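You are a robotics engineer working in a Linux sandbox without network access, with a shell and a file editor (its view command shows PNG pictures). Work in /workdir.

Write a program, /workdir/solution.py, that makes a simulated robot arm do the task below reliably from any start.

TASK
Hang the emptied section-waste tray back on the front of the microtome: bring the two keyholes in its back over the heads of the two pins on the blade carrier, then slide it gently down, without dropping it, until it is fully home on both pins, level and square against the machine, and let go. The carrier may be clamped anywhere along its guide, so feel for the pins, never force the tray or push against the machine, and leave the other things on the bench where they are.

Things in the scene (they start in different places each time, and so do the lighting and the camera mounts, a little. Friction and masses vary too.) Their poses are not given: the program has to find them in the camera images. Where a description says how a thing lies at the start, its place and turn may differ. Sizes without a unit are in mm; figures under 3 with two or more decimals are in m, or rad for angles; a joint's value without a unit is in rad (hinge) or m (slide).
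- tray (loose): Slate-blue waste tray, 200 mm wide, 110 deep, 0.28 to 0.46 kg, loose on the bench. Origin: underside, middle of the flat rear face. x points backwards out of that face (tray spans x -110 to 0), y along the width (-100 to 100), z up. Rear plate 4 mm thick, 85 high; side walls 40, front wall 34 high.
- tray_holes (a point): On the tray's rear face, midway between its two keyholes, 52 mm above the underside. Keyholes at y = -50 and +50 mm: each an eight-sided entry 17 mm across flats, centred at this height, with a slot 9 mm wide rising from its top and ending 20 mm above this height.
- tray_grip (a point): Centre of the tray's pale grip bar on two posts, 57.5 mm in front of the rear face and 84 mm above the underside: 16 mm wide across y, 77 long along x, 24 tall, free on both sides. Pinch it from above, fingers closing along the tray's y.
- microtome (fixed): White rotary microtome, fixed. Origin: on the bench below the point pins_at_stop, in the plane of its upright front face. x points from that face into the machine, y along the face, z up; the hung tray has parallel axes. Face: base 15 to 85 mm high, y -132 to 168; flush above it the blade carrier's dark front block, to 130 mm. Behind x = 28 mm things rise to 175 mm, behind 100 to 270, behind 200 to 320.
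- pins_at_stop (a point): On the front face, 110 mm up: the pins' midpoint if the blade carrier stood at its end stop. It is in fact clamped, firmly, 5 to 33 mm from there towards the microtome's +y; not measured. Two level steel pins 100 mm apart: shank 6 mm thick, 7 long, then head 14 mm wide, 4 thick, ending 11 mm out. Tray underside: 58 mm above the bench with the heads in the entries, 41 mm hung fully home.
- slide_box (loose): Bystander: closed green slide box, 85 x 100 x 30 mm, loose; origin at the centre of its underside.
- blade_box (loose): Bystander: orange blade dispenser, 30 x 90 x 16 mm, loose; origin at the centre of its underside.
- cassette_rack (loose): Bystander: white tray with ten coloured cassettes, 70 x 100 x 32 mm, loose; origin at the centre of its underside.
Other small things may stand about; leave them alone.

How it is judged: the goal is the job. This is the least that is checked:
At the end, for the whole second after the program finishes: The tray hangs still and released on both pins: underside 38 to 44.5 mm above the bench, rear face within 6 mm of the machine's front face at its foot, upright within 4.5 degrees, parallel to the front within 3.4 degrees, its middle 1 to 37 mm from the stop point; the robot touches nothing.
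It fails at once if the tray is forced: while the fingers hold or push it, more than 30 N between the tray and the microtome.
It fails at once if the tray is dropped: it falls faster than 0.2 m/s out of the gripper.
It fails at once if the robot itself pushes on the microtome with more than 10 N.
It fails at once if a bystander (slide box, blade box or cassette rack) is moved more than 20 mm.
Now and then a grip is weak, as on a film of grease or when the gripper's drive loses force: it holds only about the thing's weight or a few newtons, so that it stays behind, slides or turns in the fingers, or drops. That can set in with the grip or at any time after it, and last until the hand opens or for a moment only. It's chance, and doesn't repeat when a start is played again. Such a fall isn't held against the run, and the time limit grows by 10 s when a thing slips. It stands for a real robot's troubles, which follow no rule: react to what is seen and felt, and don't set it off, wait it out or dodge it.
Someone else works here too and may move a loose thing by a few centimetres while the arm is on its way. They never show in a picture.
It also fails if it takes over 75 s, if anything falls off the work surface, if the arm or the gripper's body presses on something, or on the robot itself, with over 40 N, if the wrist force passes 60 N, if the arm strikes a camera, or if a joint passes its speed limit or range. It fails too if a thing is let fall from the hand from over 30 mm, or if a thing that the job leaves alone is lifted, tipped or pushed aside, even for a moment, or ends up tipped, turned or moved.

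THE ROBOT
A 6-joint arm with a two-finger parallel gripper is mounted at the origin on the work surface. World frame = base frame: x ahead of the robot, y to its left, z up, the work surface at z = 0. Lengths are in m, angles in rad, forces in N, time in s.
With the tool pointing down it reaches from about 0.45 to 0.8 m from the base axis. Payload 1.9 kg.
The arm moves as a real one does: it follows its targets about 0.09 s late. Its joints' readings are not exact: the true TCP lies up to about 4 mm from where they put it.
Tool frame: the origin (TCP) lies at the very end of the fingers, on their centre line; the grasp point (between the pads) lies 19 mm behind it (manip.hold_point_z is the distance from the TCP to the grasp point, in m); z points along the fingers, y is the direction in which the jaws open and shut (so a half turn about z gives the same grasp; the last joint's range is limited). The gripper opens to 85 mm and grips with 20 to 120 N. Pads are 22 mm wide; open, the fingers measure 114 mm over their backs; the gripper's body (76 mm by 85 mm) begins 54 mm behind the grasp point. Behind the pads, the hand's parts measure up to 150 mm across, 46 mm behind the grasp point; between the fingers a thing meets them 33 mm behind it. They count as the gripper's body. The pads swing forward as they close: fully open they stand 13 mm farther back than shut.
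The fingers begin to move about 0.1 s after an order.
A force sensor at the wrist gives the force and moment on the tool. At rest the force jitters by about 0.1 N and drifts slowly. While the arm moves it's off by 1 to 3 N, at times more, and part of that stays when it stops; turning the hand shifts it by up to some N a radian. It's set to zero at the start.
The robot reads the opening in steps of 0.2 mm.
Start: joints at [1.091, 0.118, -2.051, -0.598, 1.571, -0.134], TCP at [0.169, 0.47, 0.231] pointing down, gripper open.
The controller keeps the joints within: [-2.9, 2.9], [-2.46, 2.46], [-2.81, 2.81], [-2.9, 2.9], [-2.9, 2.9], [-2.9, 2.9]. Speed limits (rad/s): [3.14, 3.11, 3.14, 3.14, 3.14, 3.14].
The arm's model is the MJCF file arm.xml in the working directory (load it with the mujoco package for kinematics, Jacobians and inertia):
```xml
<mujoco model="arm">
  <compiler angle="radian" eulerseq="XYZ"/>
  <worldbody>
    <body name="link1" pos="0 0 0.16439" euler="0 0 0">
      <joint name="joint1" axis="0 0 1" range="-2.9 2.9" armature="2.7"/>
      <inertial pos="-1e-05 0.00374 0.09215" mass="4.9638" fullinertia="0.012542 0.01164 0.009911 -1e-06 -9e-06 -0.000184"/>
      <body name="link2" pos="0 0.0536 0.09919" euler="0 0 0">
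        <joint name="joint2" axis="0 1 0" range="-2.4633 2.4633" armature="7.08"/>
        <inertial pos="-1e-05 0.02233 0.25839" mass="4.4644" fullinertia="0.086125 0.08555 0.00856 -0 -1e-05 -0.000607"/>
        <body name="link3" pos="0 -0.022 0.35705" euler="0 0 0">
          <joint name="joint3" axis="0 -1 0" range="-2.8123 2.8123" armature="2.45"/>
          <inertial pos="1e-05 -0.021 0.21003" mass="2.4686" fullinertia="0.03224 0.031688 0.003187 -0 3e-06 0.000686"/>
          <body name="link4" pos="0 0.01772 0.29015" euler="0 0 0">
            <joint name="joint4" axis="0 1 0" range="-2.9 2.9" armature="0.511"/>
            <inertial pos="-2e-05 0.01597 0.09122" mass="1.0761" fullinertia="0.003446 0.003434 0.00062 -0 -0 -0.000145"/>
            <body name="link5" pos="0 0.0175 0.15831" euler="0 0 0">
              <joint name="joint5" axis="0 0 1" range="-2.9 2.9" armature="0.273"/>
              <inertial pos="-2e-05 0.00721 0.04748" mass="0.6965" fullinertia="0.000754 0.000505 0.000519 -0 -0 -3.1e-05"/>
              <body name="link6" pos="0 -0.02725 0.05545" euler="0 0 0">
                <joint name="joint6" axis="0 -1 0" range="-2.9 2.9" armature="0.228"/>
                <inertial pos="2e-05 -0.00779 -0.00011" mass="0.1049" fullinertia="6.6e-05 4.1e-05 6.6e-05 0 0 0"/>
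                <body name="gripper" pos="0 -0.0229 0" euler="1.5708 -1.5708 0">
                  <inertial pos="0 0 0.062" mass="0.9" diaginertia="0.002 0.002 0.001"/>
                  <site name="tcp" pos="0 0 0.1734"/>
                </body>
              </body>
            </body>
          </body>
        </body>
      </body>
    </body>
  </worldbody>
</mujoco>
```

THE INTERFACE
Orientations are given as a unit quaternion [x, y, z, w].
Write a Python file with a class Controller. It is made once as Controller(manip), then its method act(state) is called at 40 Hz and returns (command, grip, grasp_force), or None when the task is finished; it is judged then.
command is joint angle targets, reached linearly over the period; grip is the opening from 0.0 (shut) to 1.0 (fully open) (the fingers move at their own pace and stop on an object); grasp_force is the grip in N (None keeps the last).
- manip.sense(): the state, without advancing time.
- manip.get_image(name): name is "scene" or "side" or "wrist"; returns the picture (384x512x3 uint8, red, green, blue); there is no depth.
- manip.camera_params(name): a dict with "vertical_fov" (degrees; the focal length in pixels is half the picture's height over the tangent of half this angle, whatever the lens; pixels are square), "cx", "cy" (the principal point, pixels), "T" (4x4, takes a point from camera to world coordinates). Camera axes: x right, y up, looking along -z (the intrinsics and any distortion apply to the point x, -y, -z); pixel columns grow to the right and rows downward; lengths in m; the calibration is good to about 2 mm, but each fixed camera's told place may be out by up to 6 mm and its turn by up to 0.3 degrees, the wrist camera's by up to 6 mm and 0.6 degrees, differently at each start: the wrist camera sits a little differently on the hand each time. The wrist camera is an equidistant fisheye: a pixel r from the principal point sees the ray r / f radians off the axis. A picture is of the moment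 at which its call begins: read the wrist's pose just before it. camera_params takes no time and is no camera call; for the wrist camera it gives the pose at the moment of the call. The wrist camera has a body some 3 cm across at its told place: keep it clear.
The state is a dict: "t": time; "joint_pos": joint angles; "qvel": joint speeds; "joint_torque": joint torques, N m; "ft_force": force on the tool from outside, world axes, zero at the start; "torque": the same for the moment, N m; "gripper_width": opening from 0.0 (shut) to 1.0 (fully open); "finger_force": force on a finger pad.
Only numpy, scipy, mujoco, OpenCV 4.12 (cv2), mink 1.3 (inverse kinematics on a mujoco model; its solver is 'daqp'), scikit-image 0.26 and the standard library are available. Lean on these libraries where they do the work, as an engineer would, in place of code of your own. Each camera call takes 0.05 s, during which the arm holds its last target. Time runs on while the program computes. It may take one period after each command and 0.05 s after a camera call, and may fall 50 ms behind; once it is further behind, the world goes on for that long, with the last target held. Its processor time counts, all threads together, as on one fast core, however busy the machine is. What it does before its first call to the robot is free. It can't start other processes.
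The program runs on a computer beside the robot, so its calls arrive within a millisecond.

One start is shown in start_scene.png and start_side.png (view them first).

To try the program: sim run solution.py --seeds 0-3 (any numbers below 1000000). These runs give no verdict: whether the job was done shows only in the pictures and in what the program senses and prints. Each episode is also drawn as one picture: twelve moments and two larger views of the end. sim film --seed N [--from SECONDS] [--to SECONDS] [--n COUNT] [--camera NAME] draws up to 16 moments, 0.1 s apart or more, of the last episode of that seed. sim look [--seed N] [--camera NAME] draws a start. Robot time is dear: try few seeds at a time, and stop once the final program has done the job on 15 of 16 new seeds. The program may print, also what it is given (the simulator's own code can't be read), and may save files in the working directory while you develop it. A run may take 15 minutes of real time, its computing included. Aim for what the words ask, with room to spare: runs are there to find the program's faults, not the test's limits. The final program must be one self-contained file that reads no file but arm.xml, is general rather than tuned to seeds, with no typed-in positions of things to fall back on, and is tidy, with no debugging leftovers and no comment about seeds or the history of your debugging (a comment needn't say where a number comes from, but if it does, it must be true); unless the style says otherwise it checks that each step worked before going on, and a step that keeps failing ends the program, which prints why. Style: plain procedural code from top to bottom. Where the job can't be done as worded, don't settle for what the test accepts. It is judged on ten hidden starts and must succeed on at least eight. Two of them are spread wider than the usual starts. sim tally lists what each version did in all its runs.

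```bash
cd /workdir; ls -la; sim --help; cat arm.xml | head -5; nproc
```

View /workdir/start_scene.png

View /workdir/start_side.png

```text
total 568
drwxr-xr-x  3 agent agent   4096 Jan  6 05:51 .
drwxr-xr-x 23 root  root    4096 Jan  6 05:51 ..
-rw-r--r--  1 agent agent   2075 Jan  1  1970 arm.xml
drwxr-xr-x  2 agent agent   4096 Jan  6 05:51 pics
-rw-r--r--  1 agent agent 297089 Jan  1  1970 start_scene.png
-rw-r--r--  1 agent agent 264806 Jan  1  1970 start_side.png
usage: sim [-h] {run,look,film,tally} ...

positional arguments:
  {run,look,film,tally}

options:
  -h, --help            show this help message and exit
<mujoco model="arm">
  <compiler angle="radian" eulerseq="XYZ"/>
  <worldbody>
    <body name="link1" pos="0 0 0.16439" euler="0 0 0">
      <joint name="joint1" axis="0 0 1" range="-2.9 2.9" armature="2.7"/>
4
```

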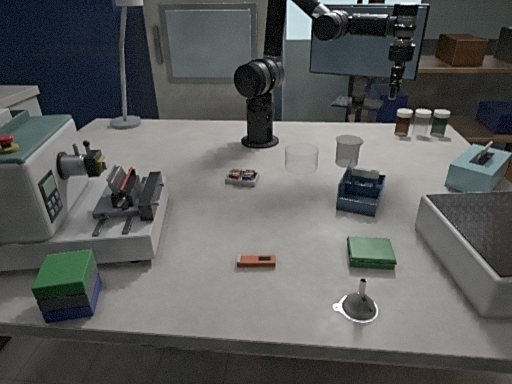

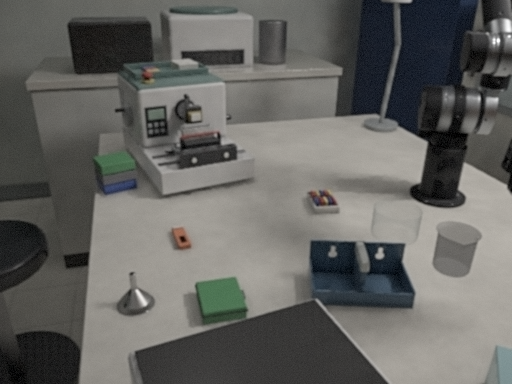

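```bash
cd /workdir; sim run --help; sim look --help; sim film --help; sim tally; ls pics; python -c "import matplotlib; print(matplotlib.__version__)"; for s in 1 2 3; do sim look --seed $s; done; ls pics
```

```text
usage: sim run [-h] [--seeds SEEDS] [--film] program

positional arguments:
  program

options:
  -h, --help     show this help message and exit
  --seeds SEEDS
  --film
usage: sim look [-h] [--seed SEED] [--camera CAMERA]

options:
  -h, --help       show this help message and exit
  --seed SEED
  --camera CAMERA
usage: sim film [-h] [--seed SEED] [--from START] [--to STOP] [--n N]
                [--camera CAMERA]

options:
  -h, --help       show this help message and exit
  --seed SEED
  --from START
  --to STOP
  --n N
  --camera CAMERA
no runs yet
picture: /workdir/pics/look_1.png
picture: /workdir/pics/look_2.png
picture: /workdir/pics/look_3.png
look_1.png
look_2.png
look_3.png
Traceback (most recent call last):
  File "<string>", line 1, in <module>
    import matplotlib; print(matplotlib.__version__)
    ^^^^^^^^^^^^^^^^^
ModuleNotFoundError: No module named 'matplotlib'
```

View /workdir/pics/look_1.png

View /workdir/pics/look_2.png

View /workdir/pics/look_3.png

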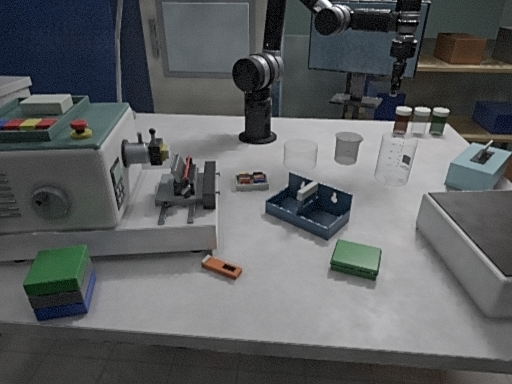

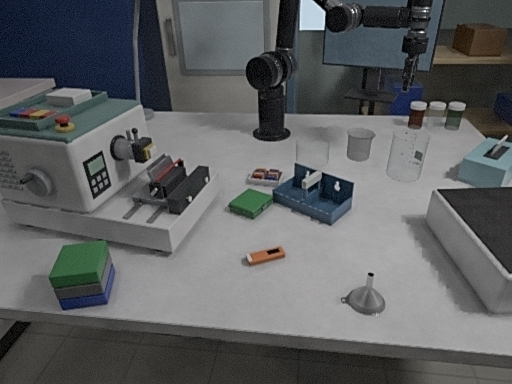

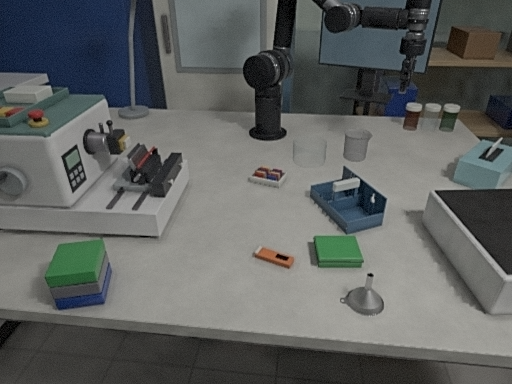

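```bash
cd /workdir; mkdir -p data; cat > probe0.py <<'E'
import numpy as np, cv2, pickle, mujoco, time
class Controller:
    def __init__(s, manip):
        s.m=manip
        print([a for a in dir(manip) if not a.startswith('_')], manip.hold_point_z)
        st=manip.sense(); print(st)
        M=mujoco.MjModel.from_xml_path('arm.xml'); D=mujoco.MjData(M); D.qpos[:]=st['joint_pos']; mujoco.mj_kinematics(M,D)
        T=np.eye(4); T[:3,:3]=D.site_xmat[0].reshape(3,3); T[:3,3]=D.site_xpos[0]
        np.set_printoptions(precision=4,suppress=True)
        print(T)
        for n in ['scene','side','wrist']:
            p=manip.camera_params(n); print(n,p)
            cv2.imwrite(f'data/p0_{n}.png',manip.get_image(n)[...,::-1])
        print(np.linalg.inv(T)@np.array(p['T']))
    def act(s,st): return None
E
sim run probe0.py --seeds 0; ls data pics
```

```text
seed 0: ran (1.45 s)
  peaks (forces smoothed over 0.04 s; joint_speed as a share of its limit): {'wrist_N': 0.02, 'joint_speed': 0.0}
  printed:
    ['IKError', 'camera_params', 'get_image', 'hold_point_z', 'sense'] 0.0187
    {'t': 0.0, 'joint_pos': array([ 1.09098793,  0.11819798, -2.05135749, -0.59755612,  1.5707994 ,
           -0.13403038]), 'qvel': array([ 6.17798644e-04, -2.42554356e-05, -1.18790680e-03, -4.25518515e-04,
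           -5.32216372e-04,  1.42139691e-04]), 'joint_torque': array([ 1.51795788e-02, -2.52081637e+01,  1.82973554e+01, -4.40379332e+00,
           -1.58009418e-03,  7.18456847e-03]), 'ft_force': array([0., 0., 0.]), 'torque': array([-5.37591137e-05, -7.56407904e-04,  4.57559008e-04]), 'finger_force': 0.0, 'gripper_width': 1.0006908665105385}
    [[ 0.3389  0.9408 -0.0006  0.1693]
     [ 0.9408 -0.3389 -0.0011  0.4702]
     [-0.0012 -0.0002 -1.      0.2308]
     [ 0.      0.      0.      1.    ]]
    scene {'vertical_fov': 55.26059680874432, 'cx': 258.357678461652, 'cy': 191.20092511335025, 'T': array([[-0.1218, -0.5154,  0.8482,  1.4176],
           [ 0.9925, -0.0694,  0.1004,  0.1438],
           [ 0.0071,  0.8541,  0.52  ,  0.5906],
           [ 0.    ,  0.    ,  0.    ,  1.    ]])}
    side {'vertical_fov': 45.21242023505446, 'cx': 251.21485457962294, 'cy': 193.35971874699717, 'T': array([[-0.9718, -0.086 ,  0.2195,  0.8587],
           [ 0.235 , -0.4273,  0.8731,  1.0315],
           [ 0.0187,  0.9   ,  0.4354,  0.5874],
           [ 0.    ,  0.    ,  0.    ,  1.    ]])}
    wrist {'vertical_fov': 65.70646984690485, 'cx': 253.40037070563224, 'cy': 195.3378473035277, 'T': array([[ 0.9411,  0.3251,  0.0934,  0.1745],
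           [-0.3382,  0.903 ,  0.2649,  0.5446],
           [ 0.0018, -0.2809,  0.9597,  0.3714],
           [ 0.    ,  0.    ,  0.    ,  1.    ]])}
    [[ 0.0007  0.9601  0.2798  0.0716]
     [ 1.     -0.0002 -0.002  -0.0204]
     [-0.0019  0.2798 -0.9601 -0.1407]
     [ 0.      0.      0.      1.    ]]
1 run
data:
p0_scene.png
p0_side.png
p0_wrist.png

pics:
look_1.png
look_2.png
look_3.png
```

View /workdir/data/p0_wrist.png

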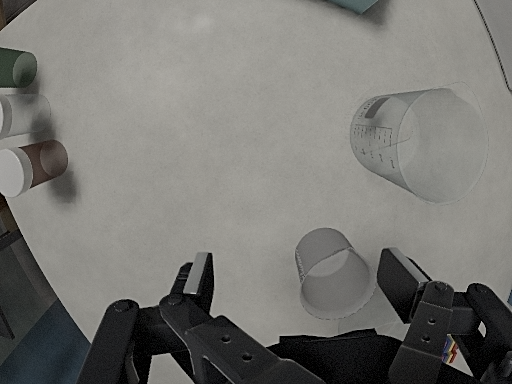

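```bash
cd /workdir; for s in $(seq 4 27); do sim look --seed $s >/dev/null; done; python -c "
import cv2,numpy as np
for k,r in enumerate([range(4,16),range(16,28)]):
  im=[cv2.imread(f'pics/look_{s}.png')[90:340] for s in r]
  cv2.imwrite(f'data/m{k}.png',np.vstack([np.hstack(im[i:i+3]) for i in range(0,12,3)]))
"
```

View /workdir/data/m0.png

View /workdir/data/m1.png

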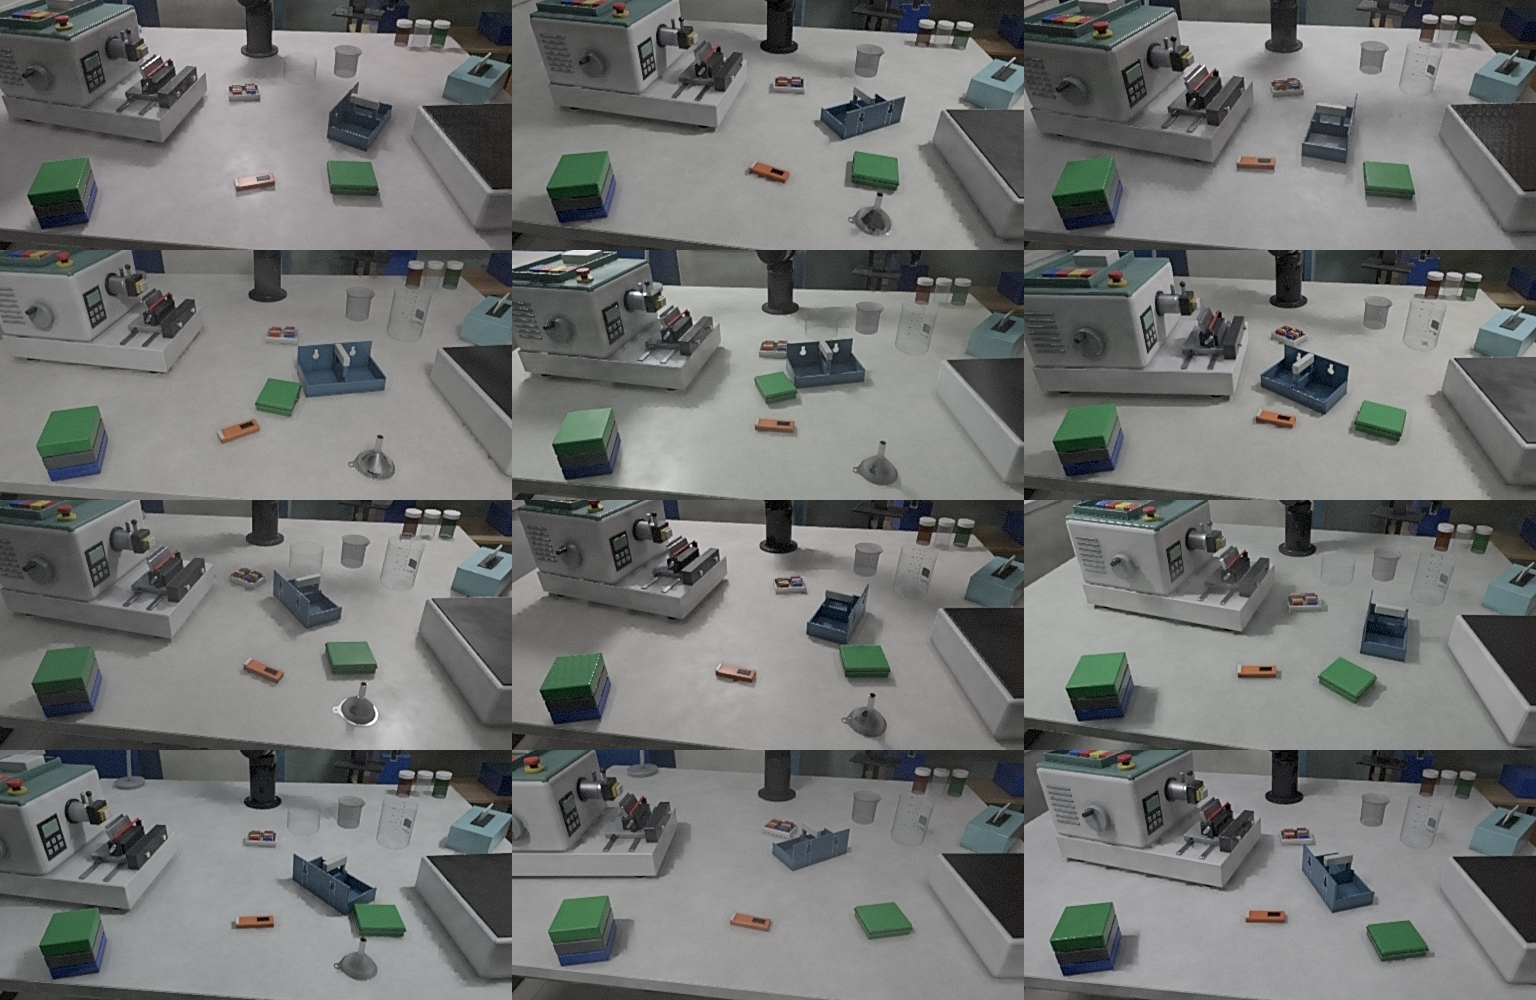

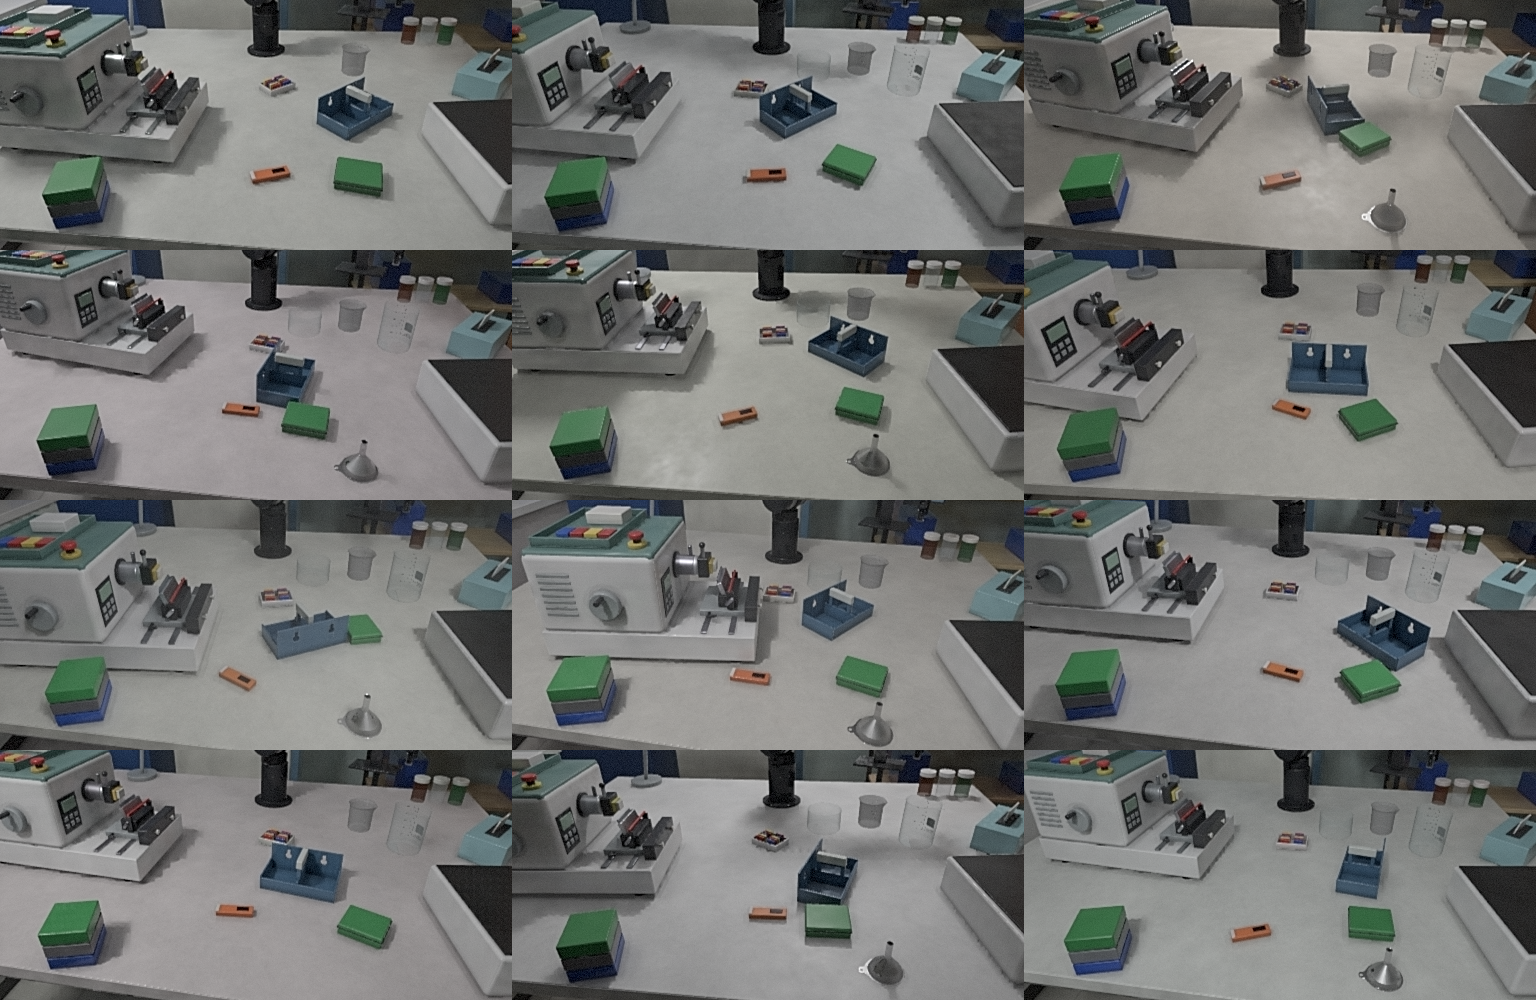

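```bash
cd /workdir; cat > probe1.py <<'E'
import numpy as np, cv2, pickle, mujoco, time, mink, os
from scipy.spatial.transform import Rotation as Rot
M=mujoco.MjModel.from_xml_path('arm.xml'); cfg=mink.Configuration(M)
task=mink.FrameTask('tcp','site',1.0,1.0)
def fk(q):
    cfg.update(q); return cfg.get_transform_frame_to_world('tcp','site').as_matrix()
def ik(T,q):
    cfg.update(q); task.set_target(mink.SE3.from_matrix(T))
    for _ in range(30):
        cfg.integrate_inplace(mink.solve_ik(cfg,[task],1.0,'daqp',1e-8),1.0)
        if np.linalg.norm(task.compute_error(cfg))<1e-6: break
    return cfg.q.copy()
def down(p,yaw):
    T=np.eye(4); T[:3,:3]=(Rot.from_euler('z',yaw)*Rot.from_euler('x',np.pi)).as_matrix(); T[:3,3]=p; return T
class Controller:
    def __init__(s, manip):
        s.m=manip; s.g=s.run(); s.rec=[]
    def snap(s,n):
        st=s.m.sense(); p=s.m.camera_params(n); s.rec.append(dict(name=n,q=st['joint_pos'],tcp=fk(st['joint_pos']),p=p,img=s.m.get_image(n)))
    def run(s):
        q=s.m.sense()['joint_pos']
        s.snap('scene'); s.snap('side')
        cur=np.r_[fk(q)[:3,3],q[0]-q[5]]
        for tgt,T,g in [((0.55,0.2,0.25,0.0),2.0,1),((0.55,0.2,0.25,-1.57),1.3,1),((0.53,-0.08,0.25,-1.57),1.5,0.2)]:
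            tgt=np.array(tgt); n=int(T*40); t0=time.process_time()
            for i in range(1,n+1):
                u=i/n; u=u**3*(10-15*u+6*u*u); x=cur+(tgt-cur)*u; q=ik(down(x[:3],x[3]),q); yield q,g,40
            for i in range(20):
                st=yield q,g,40
                if i%4==3: print(i,np.round((fk(st['joint_pos'])[:3,3]-tgt[:3])*1000,2),st['ft_force'].round(2))
            cur=tgt; s.snap('wrist')
        s.snap('scene'); s.snap('side')
        k=len([f for f in os.listdir('data') if f.startswith('s1_')])
        pickle.dump(s.rec,open(f'data/s1_{k}_{os.getpid()}.pkl','wb'))
    def act(s,st):
        try: return s.g.send(st if s.rec else None)
        except StopIteration: return None
E
sim run probe1.py --seeds 12-14; sim run probe1.py --seeds 23; ls data; python -c "
import pickle,glob,cv2,numpy as np
rows=[]
for f in sorted(glob.glob('data/s1_*')):
  r=pickle.load(open(f,'rb')); rows.append(np.hstack([r[i]['img'] for i in (1,2,4)]))
cv2.imwrite('data/m.png',np.vstack(rows)[...,::-1])"
```

View /workdir/data/m.png

```text
seed 12: ran (7.95 s)
  peaks (forces smoothed over 0.04 s; joint_speed as a share of its limit): {'wrist_N': 0.79, 'joint_speed': 0.71}
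  printed:
    3 [-0.32  0.06  0.43] [-0.61  0.57 -0.  ]
    7 [-0.3   0.09  0.36] [-0.74  0.38  0.02]
    11 [-0.18  0.09  0.27] [-0.83  0.44  0.18]
    15 [-0.14  0.12  0.14] [-0.53  0.48  0.03]
    19 [-0.09  0.12  0.07] [-0.62  0.5  -0.03]
    3 [-0.06  0.14  0.01] [-0.66  0.55 -0.05]
    7 [-0.05  0.12  0.01] [-0.62  0.36 -0.22]
    11 [-0.06  0.13 -0.01] [-0.46  0.49 -0.15]
    15 [-0.06  0.14 -0.01] [-0.46  0.42 -0.19]
    19 [-0.05  0.13  0.01] [-0.58  0.39 -0.15]
    3 [-0.81  0.07  0.12] [0.48 0.59 0.49]
    7 [-0.51 -0.03  0.01] [-0.01  0.46  0.26]
    11 [-0.33 -0.07 -0.06] [-0.04  0.31  0.05]
    15 [-0.21 -0.1  -0.05] [0.23 0.13 0.03]
    19 [-0.13 -0.13 -0.04] [ 0.09  0.16 -0.  ]
seed 13: ran (7.95 s)
  peaks (forces smoothed over 0.04 s; joint_speed as a share of its limit): {'wrist_N': 0.78, 'joint_speed': 0.71}; upsets: ['tray was moved 32 mm at 4.7 s']
  printed:
    3 [-0.32  0.08  0.43] [0.57 0.62 0.07]
    7 [-0.29  0.07  0.38] [ 0.6   0.55 -0.07]
    11 [-0.19  0.1   0.27] [0.49 0.36 0.11]
    15 [-0.13  0.1   0.15] [0.75 0.65 0.27]
    19 [-0.1   0.13  0.08] [0.65 0.64 0.27]
    3 [-0.05  0.13  0.  ] [1.2  0.3  0.15]
    7 [-0.06  0.13 -0.01] [1.18 0.28 0.2 ]
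    11 [-0.06  0.13 -0.  ] [1.19 0.4  0.26]
    15 [-0.06  0.13  0.  ] [1.26 0.22 0.23]
    19 [-0.05  0.13  0.01] [1.19 0.31 0.28]
    3 [-0.81  0.06  0.13] [1.23 0.6  0.26]
    7 [-0.51 -0.02  0.  ] [1.02 0.79 0.37]
    11 [-0.33 -0.07 -0.06] [1.14 0.75 0.41]
    15 [-0.21 -0.1  -0.06] [1.26 0.61 0.54]
    19 [-0.13 -0.13 -0.04] [1.19 0.64 0.44]
seed 14: ran (7.95 s)
  peaks (forces smoothed over 0.04 s; joint_speed as a share of its limit): {'wrist_N': 0.78, 'joint_speed': 0.71}
  printed:
    3 [-0.32  0.07  0.42] [-0.17  0.44 -0.29]
    7 [-0.3   0.07  0.35] [-0.32  0.36 -0.2 ]
    11 [-0.2   0.1   0.27] [-0.48  0.67 -0.36]
    15 [-0.14  0.12  0.15] [-0.36  0.53 -0.31]
    19 [-0.1   0.13  0.06] [-0.32  0.35 -0.23]
    3 [-0.05  0.12  0.  ] [-0.03  0.32  0.02]
    7 [-0.05  0.14  0.01] [-0.08  0.48  0.05]
    11 [-0.05  0.14  0.01] [0.04 0.47 0.04]
    15 [-0.05  0.14  0.02] [-0.01  0.52  0.02]
    19 [-0.06  0.14 -0.  ] [-0.08  0.5   0.1 ]
    3 [-0.8   0.07  0.12] [0.2  0.46 0.03]
    7 [-0.51 -0.04  0.01] [ 0.25  0.52 -0.11]
    11 [-0.33 -0.05 -0.06] [-0.12  0.4   0.06]
    15 [-0.21 -0.11 -0.06] [-0.03  0.36 -0.04]
    19 [-0.14 -0.14 -0.04] [-0.04  0.27 -0.07]
seed 12 drawn, picture: /workdir/pics/film_4_12.png
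seed 13 drawn, picture: /workdir/pics/film_4_13.png
seed 14 drawn, picture: /workdir/pics/film_4_14.png
3 run
seed 23: ran (7.95 s)
  peaks (forces smoothed over 0.04 s; joint_speed as a share of its limit): {'wrist_N': 0.78, 'joint_speed': 0.71}; upsets: ['tray was moved 27 mm at 1.3 s']
  printed:
    3 [-0.32  0.06  0.42] [-0.65 -0.81 -0.04]
    7 [-0.3   0.07  0.36] [-0.49 -0.64 -0.07]
    11 [-0.19  0.11  0.27] [-0.55 -0.77 -0.21]
    15 [-0.14  0.13  0.14] [-0.33 -0.63 -0.04]
    19 [-0.09  0.13  0.06] [-0.38 -0.76  0.13]
    3 [-0.06  0.14  0.  ] [-1.5  -0.27  0.35]
    7 [-0.06  0.13  0.01] [-1.46 -0.2   0.36]
    11 [-0.06  0.13  0.01] [-1.41 -0.2   0.33]
    15 [-0.05  0.12  0.01] [-1.46 -0.25  0.29]
    19 [-0.05  0.13 -0.01] [-1.52 -0.21  0.18]
    3 [-0.8   0.06  0.13] [-1.89 -0.74  0.28]
    7 [-0.51 -0.03  0.02] [-1.69 -0.8   0.11]
    11 [-0.34 -0.08 -0.06] [-1.64 -0.61 -0.01]
    15 [-0.21 -0.09 -0.07] [-1.46 -0.76  0.17]
    19 [-0.13 -0.12 -0.05] [-1.48 -0.74  0.16]
seed 23 drawn, picture: /workdir/pics/film_5_23.png
1 run
m0.png
m1.png
p0_scene.png
p0_side.png
p0_wrist.png
s1_0_2614.pkl
s1_1_2612.pkl
s1_2_2613.pkl
s1_3_5506.pkl
```

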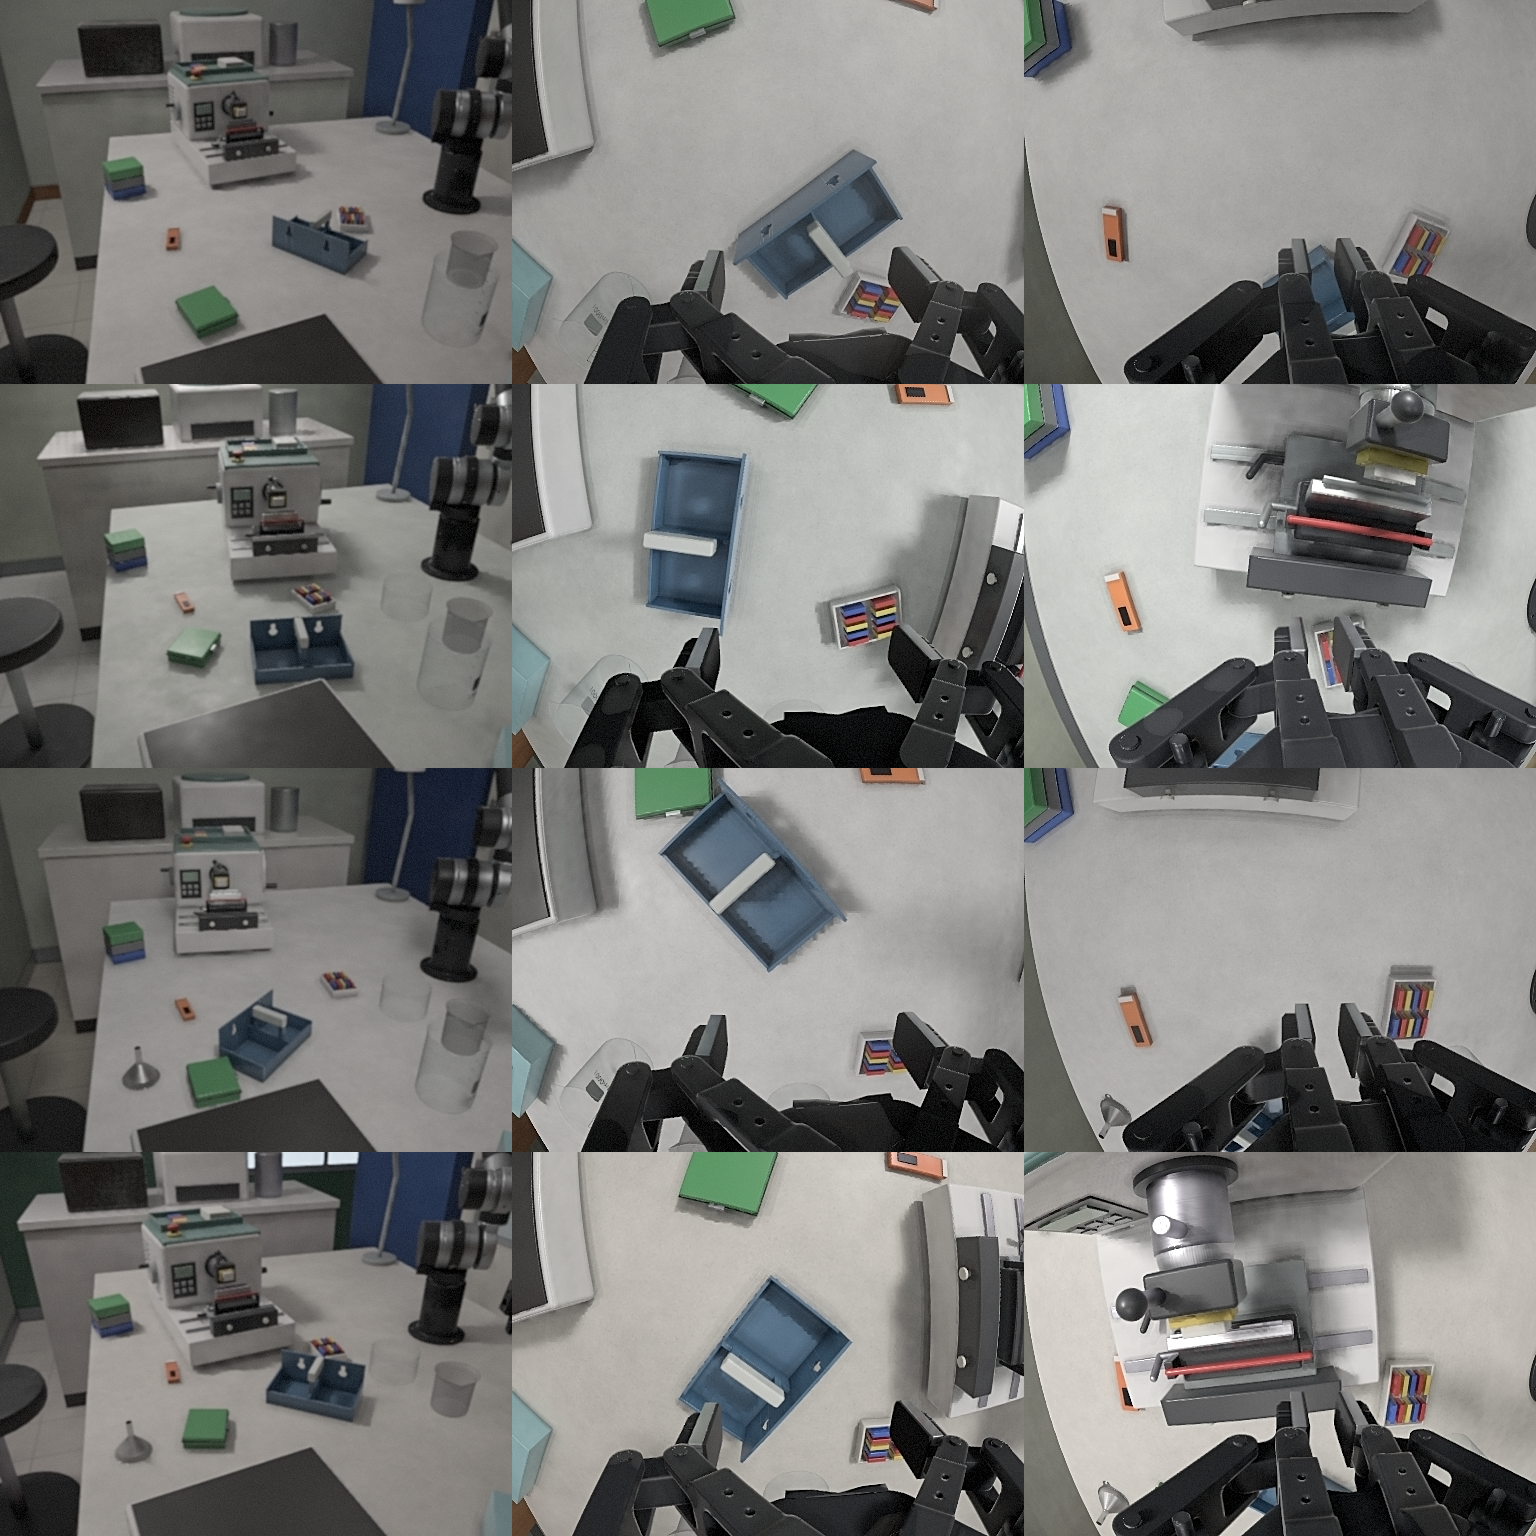

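```bash
cd /workdir; python -c "
import pickle,glob,cv2,numpy as np
R=[pickle.load(open(f,'rb')) for f in sorted(glob.glob('data/s1_*'))]
def z(im,x,y,w=192,h=192,k=4): return cv2.resize(im[y:y+h,x:x+w],None,fx=k,fy=k,interpolation=cv2.INTER_CUBIC)
a=np.hstack([z(R[1][2]['img'],90,60),z(R[3][2]['img'],160,115)])
b=np.hstack([z(R[3][2]['img'],320,70),z(R[0][2]['img'],210,130)])
cv2.imwrite('data/m.png',np.vstack([a,b])[...,::-1])
for r in R:
  print([ (np.linalg.inv(r[i]['tcp'])@r[i]['p']['T'])[:3,3].round(4) for i in (2,3,4)], r[2]['p']['vertical_fov'],r[2]['p']['cx'],r[2]['p']['cy'])
"
```

View /workdir/data/m.png

```text
[array([ 0.0716, -0.0203, -0.1407]), array([ 0.0716, -0.0204, -0.1407]), array([ 0.0716, -0.0204, -0.1407])] 65.70646984690485 253.40037070563224 195.3378473035277
[array([ 0.0716, -0.0203, -0.1407]), array([ 0.0716, -0.0204, -0.1407]), array([ 0.0716, -0.0204, -0.1407])] 65.70646984690485 253.40037070563224 195.3378473035277
[array([ 0.0716, -0.0204, -0.1407]), array([ 0.0716, -0.0204, -0.1407]), array([ 0.0716, -0.0204, -0.1407])] 65.70646984690485 253.40037070563224 195.3378473035277
[array([ 0.0716, -0.0204, -0.1407]), array([ 0.0716, -0.0204, -0.1407]), array([ 0.0716, -0.0204, -0.1407])] 65.70646984690485 253.40037070563224 195.3378473035277
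```

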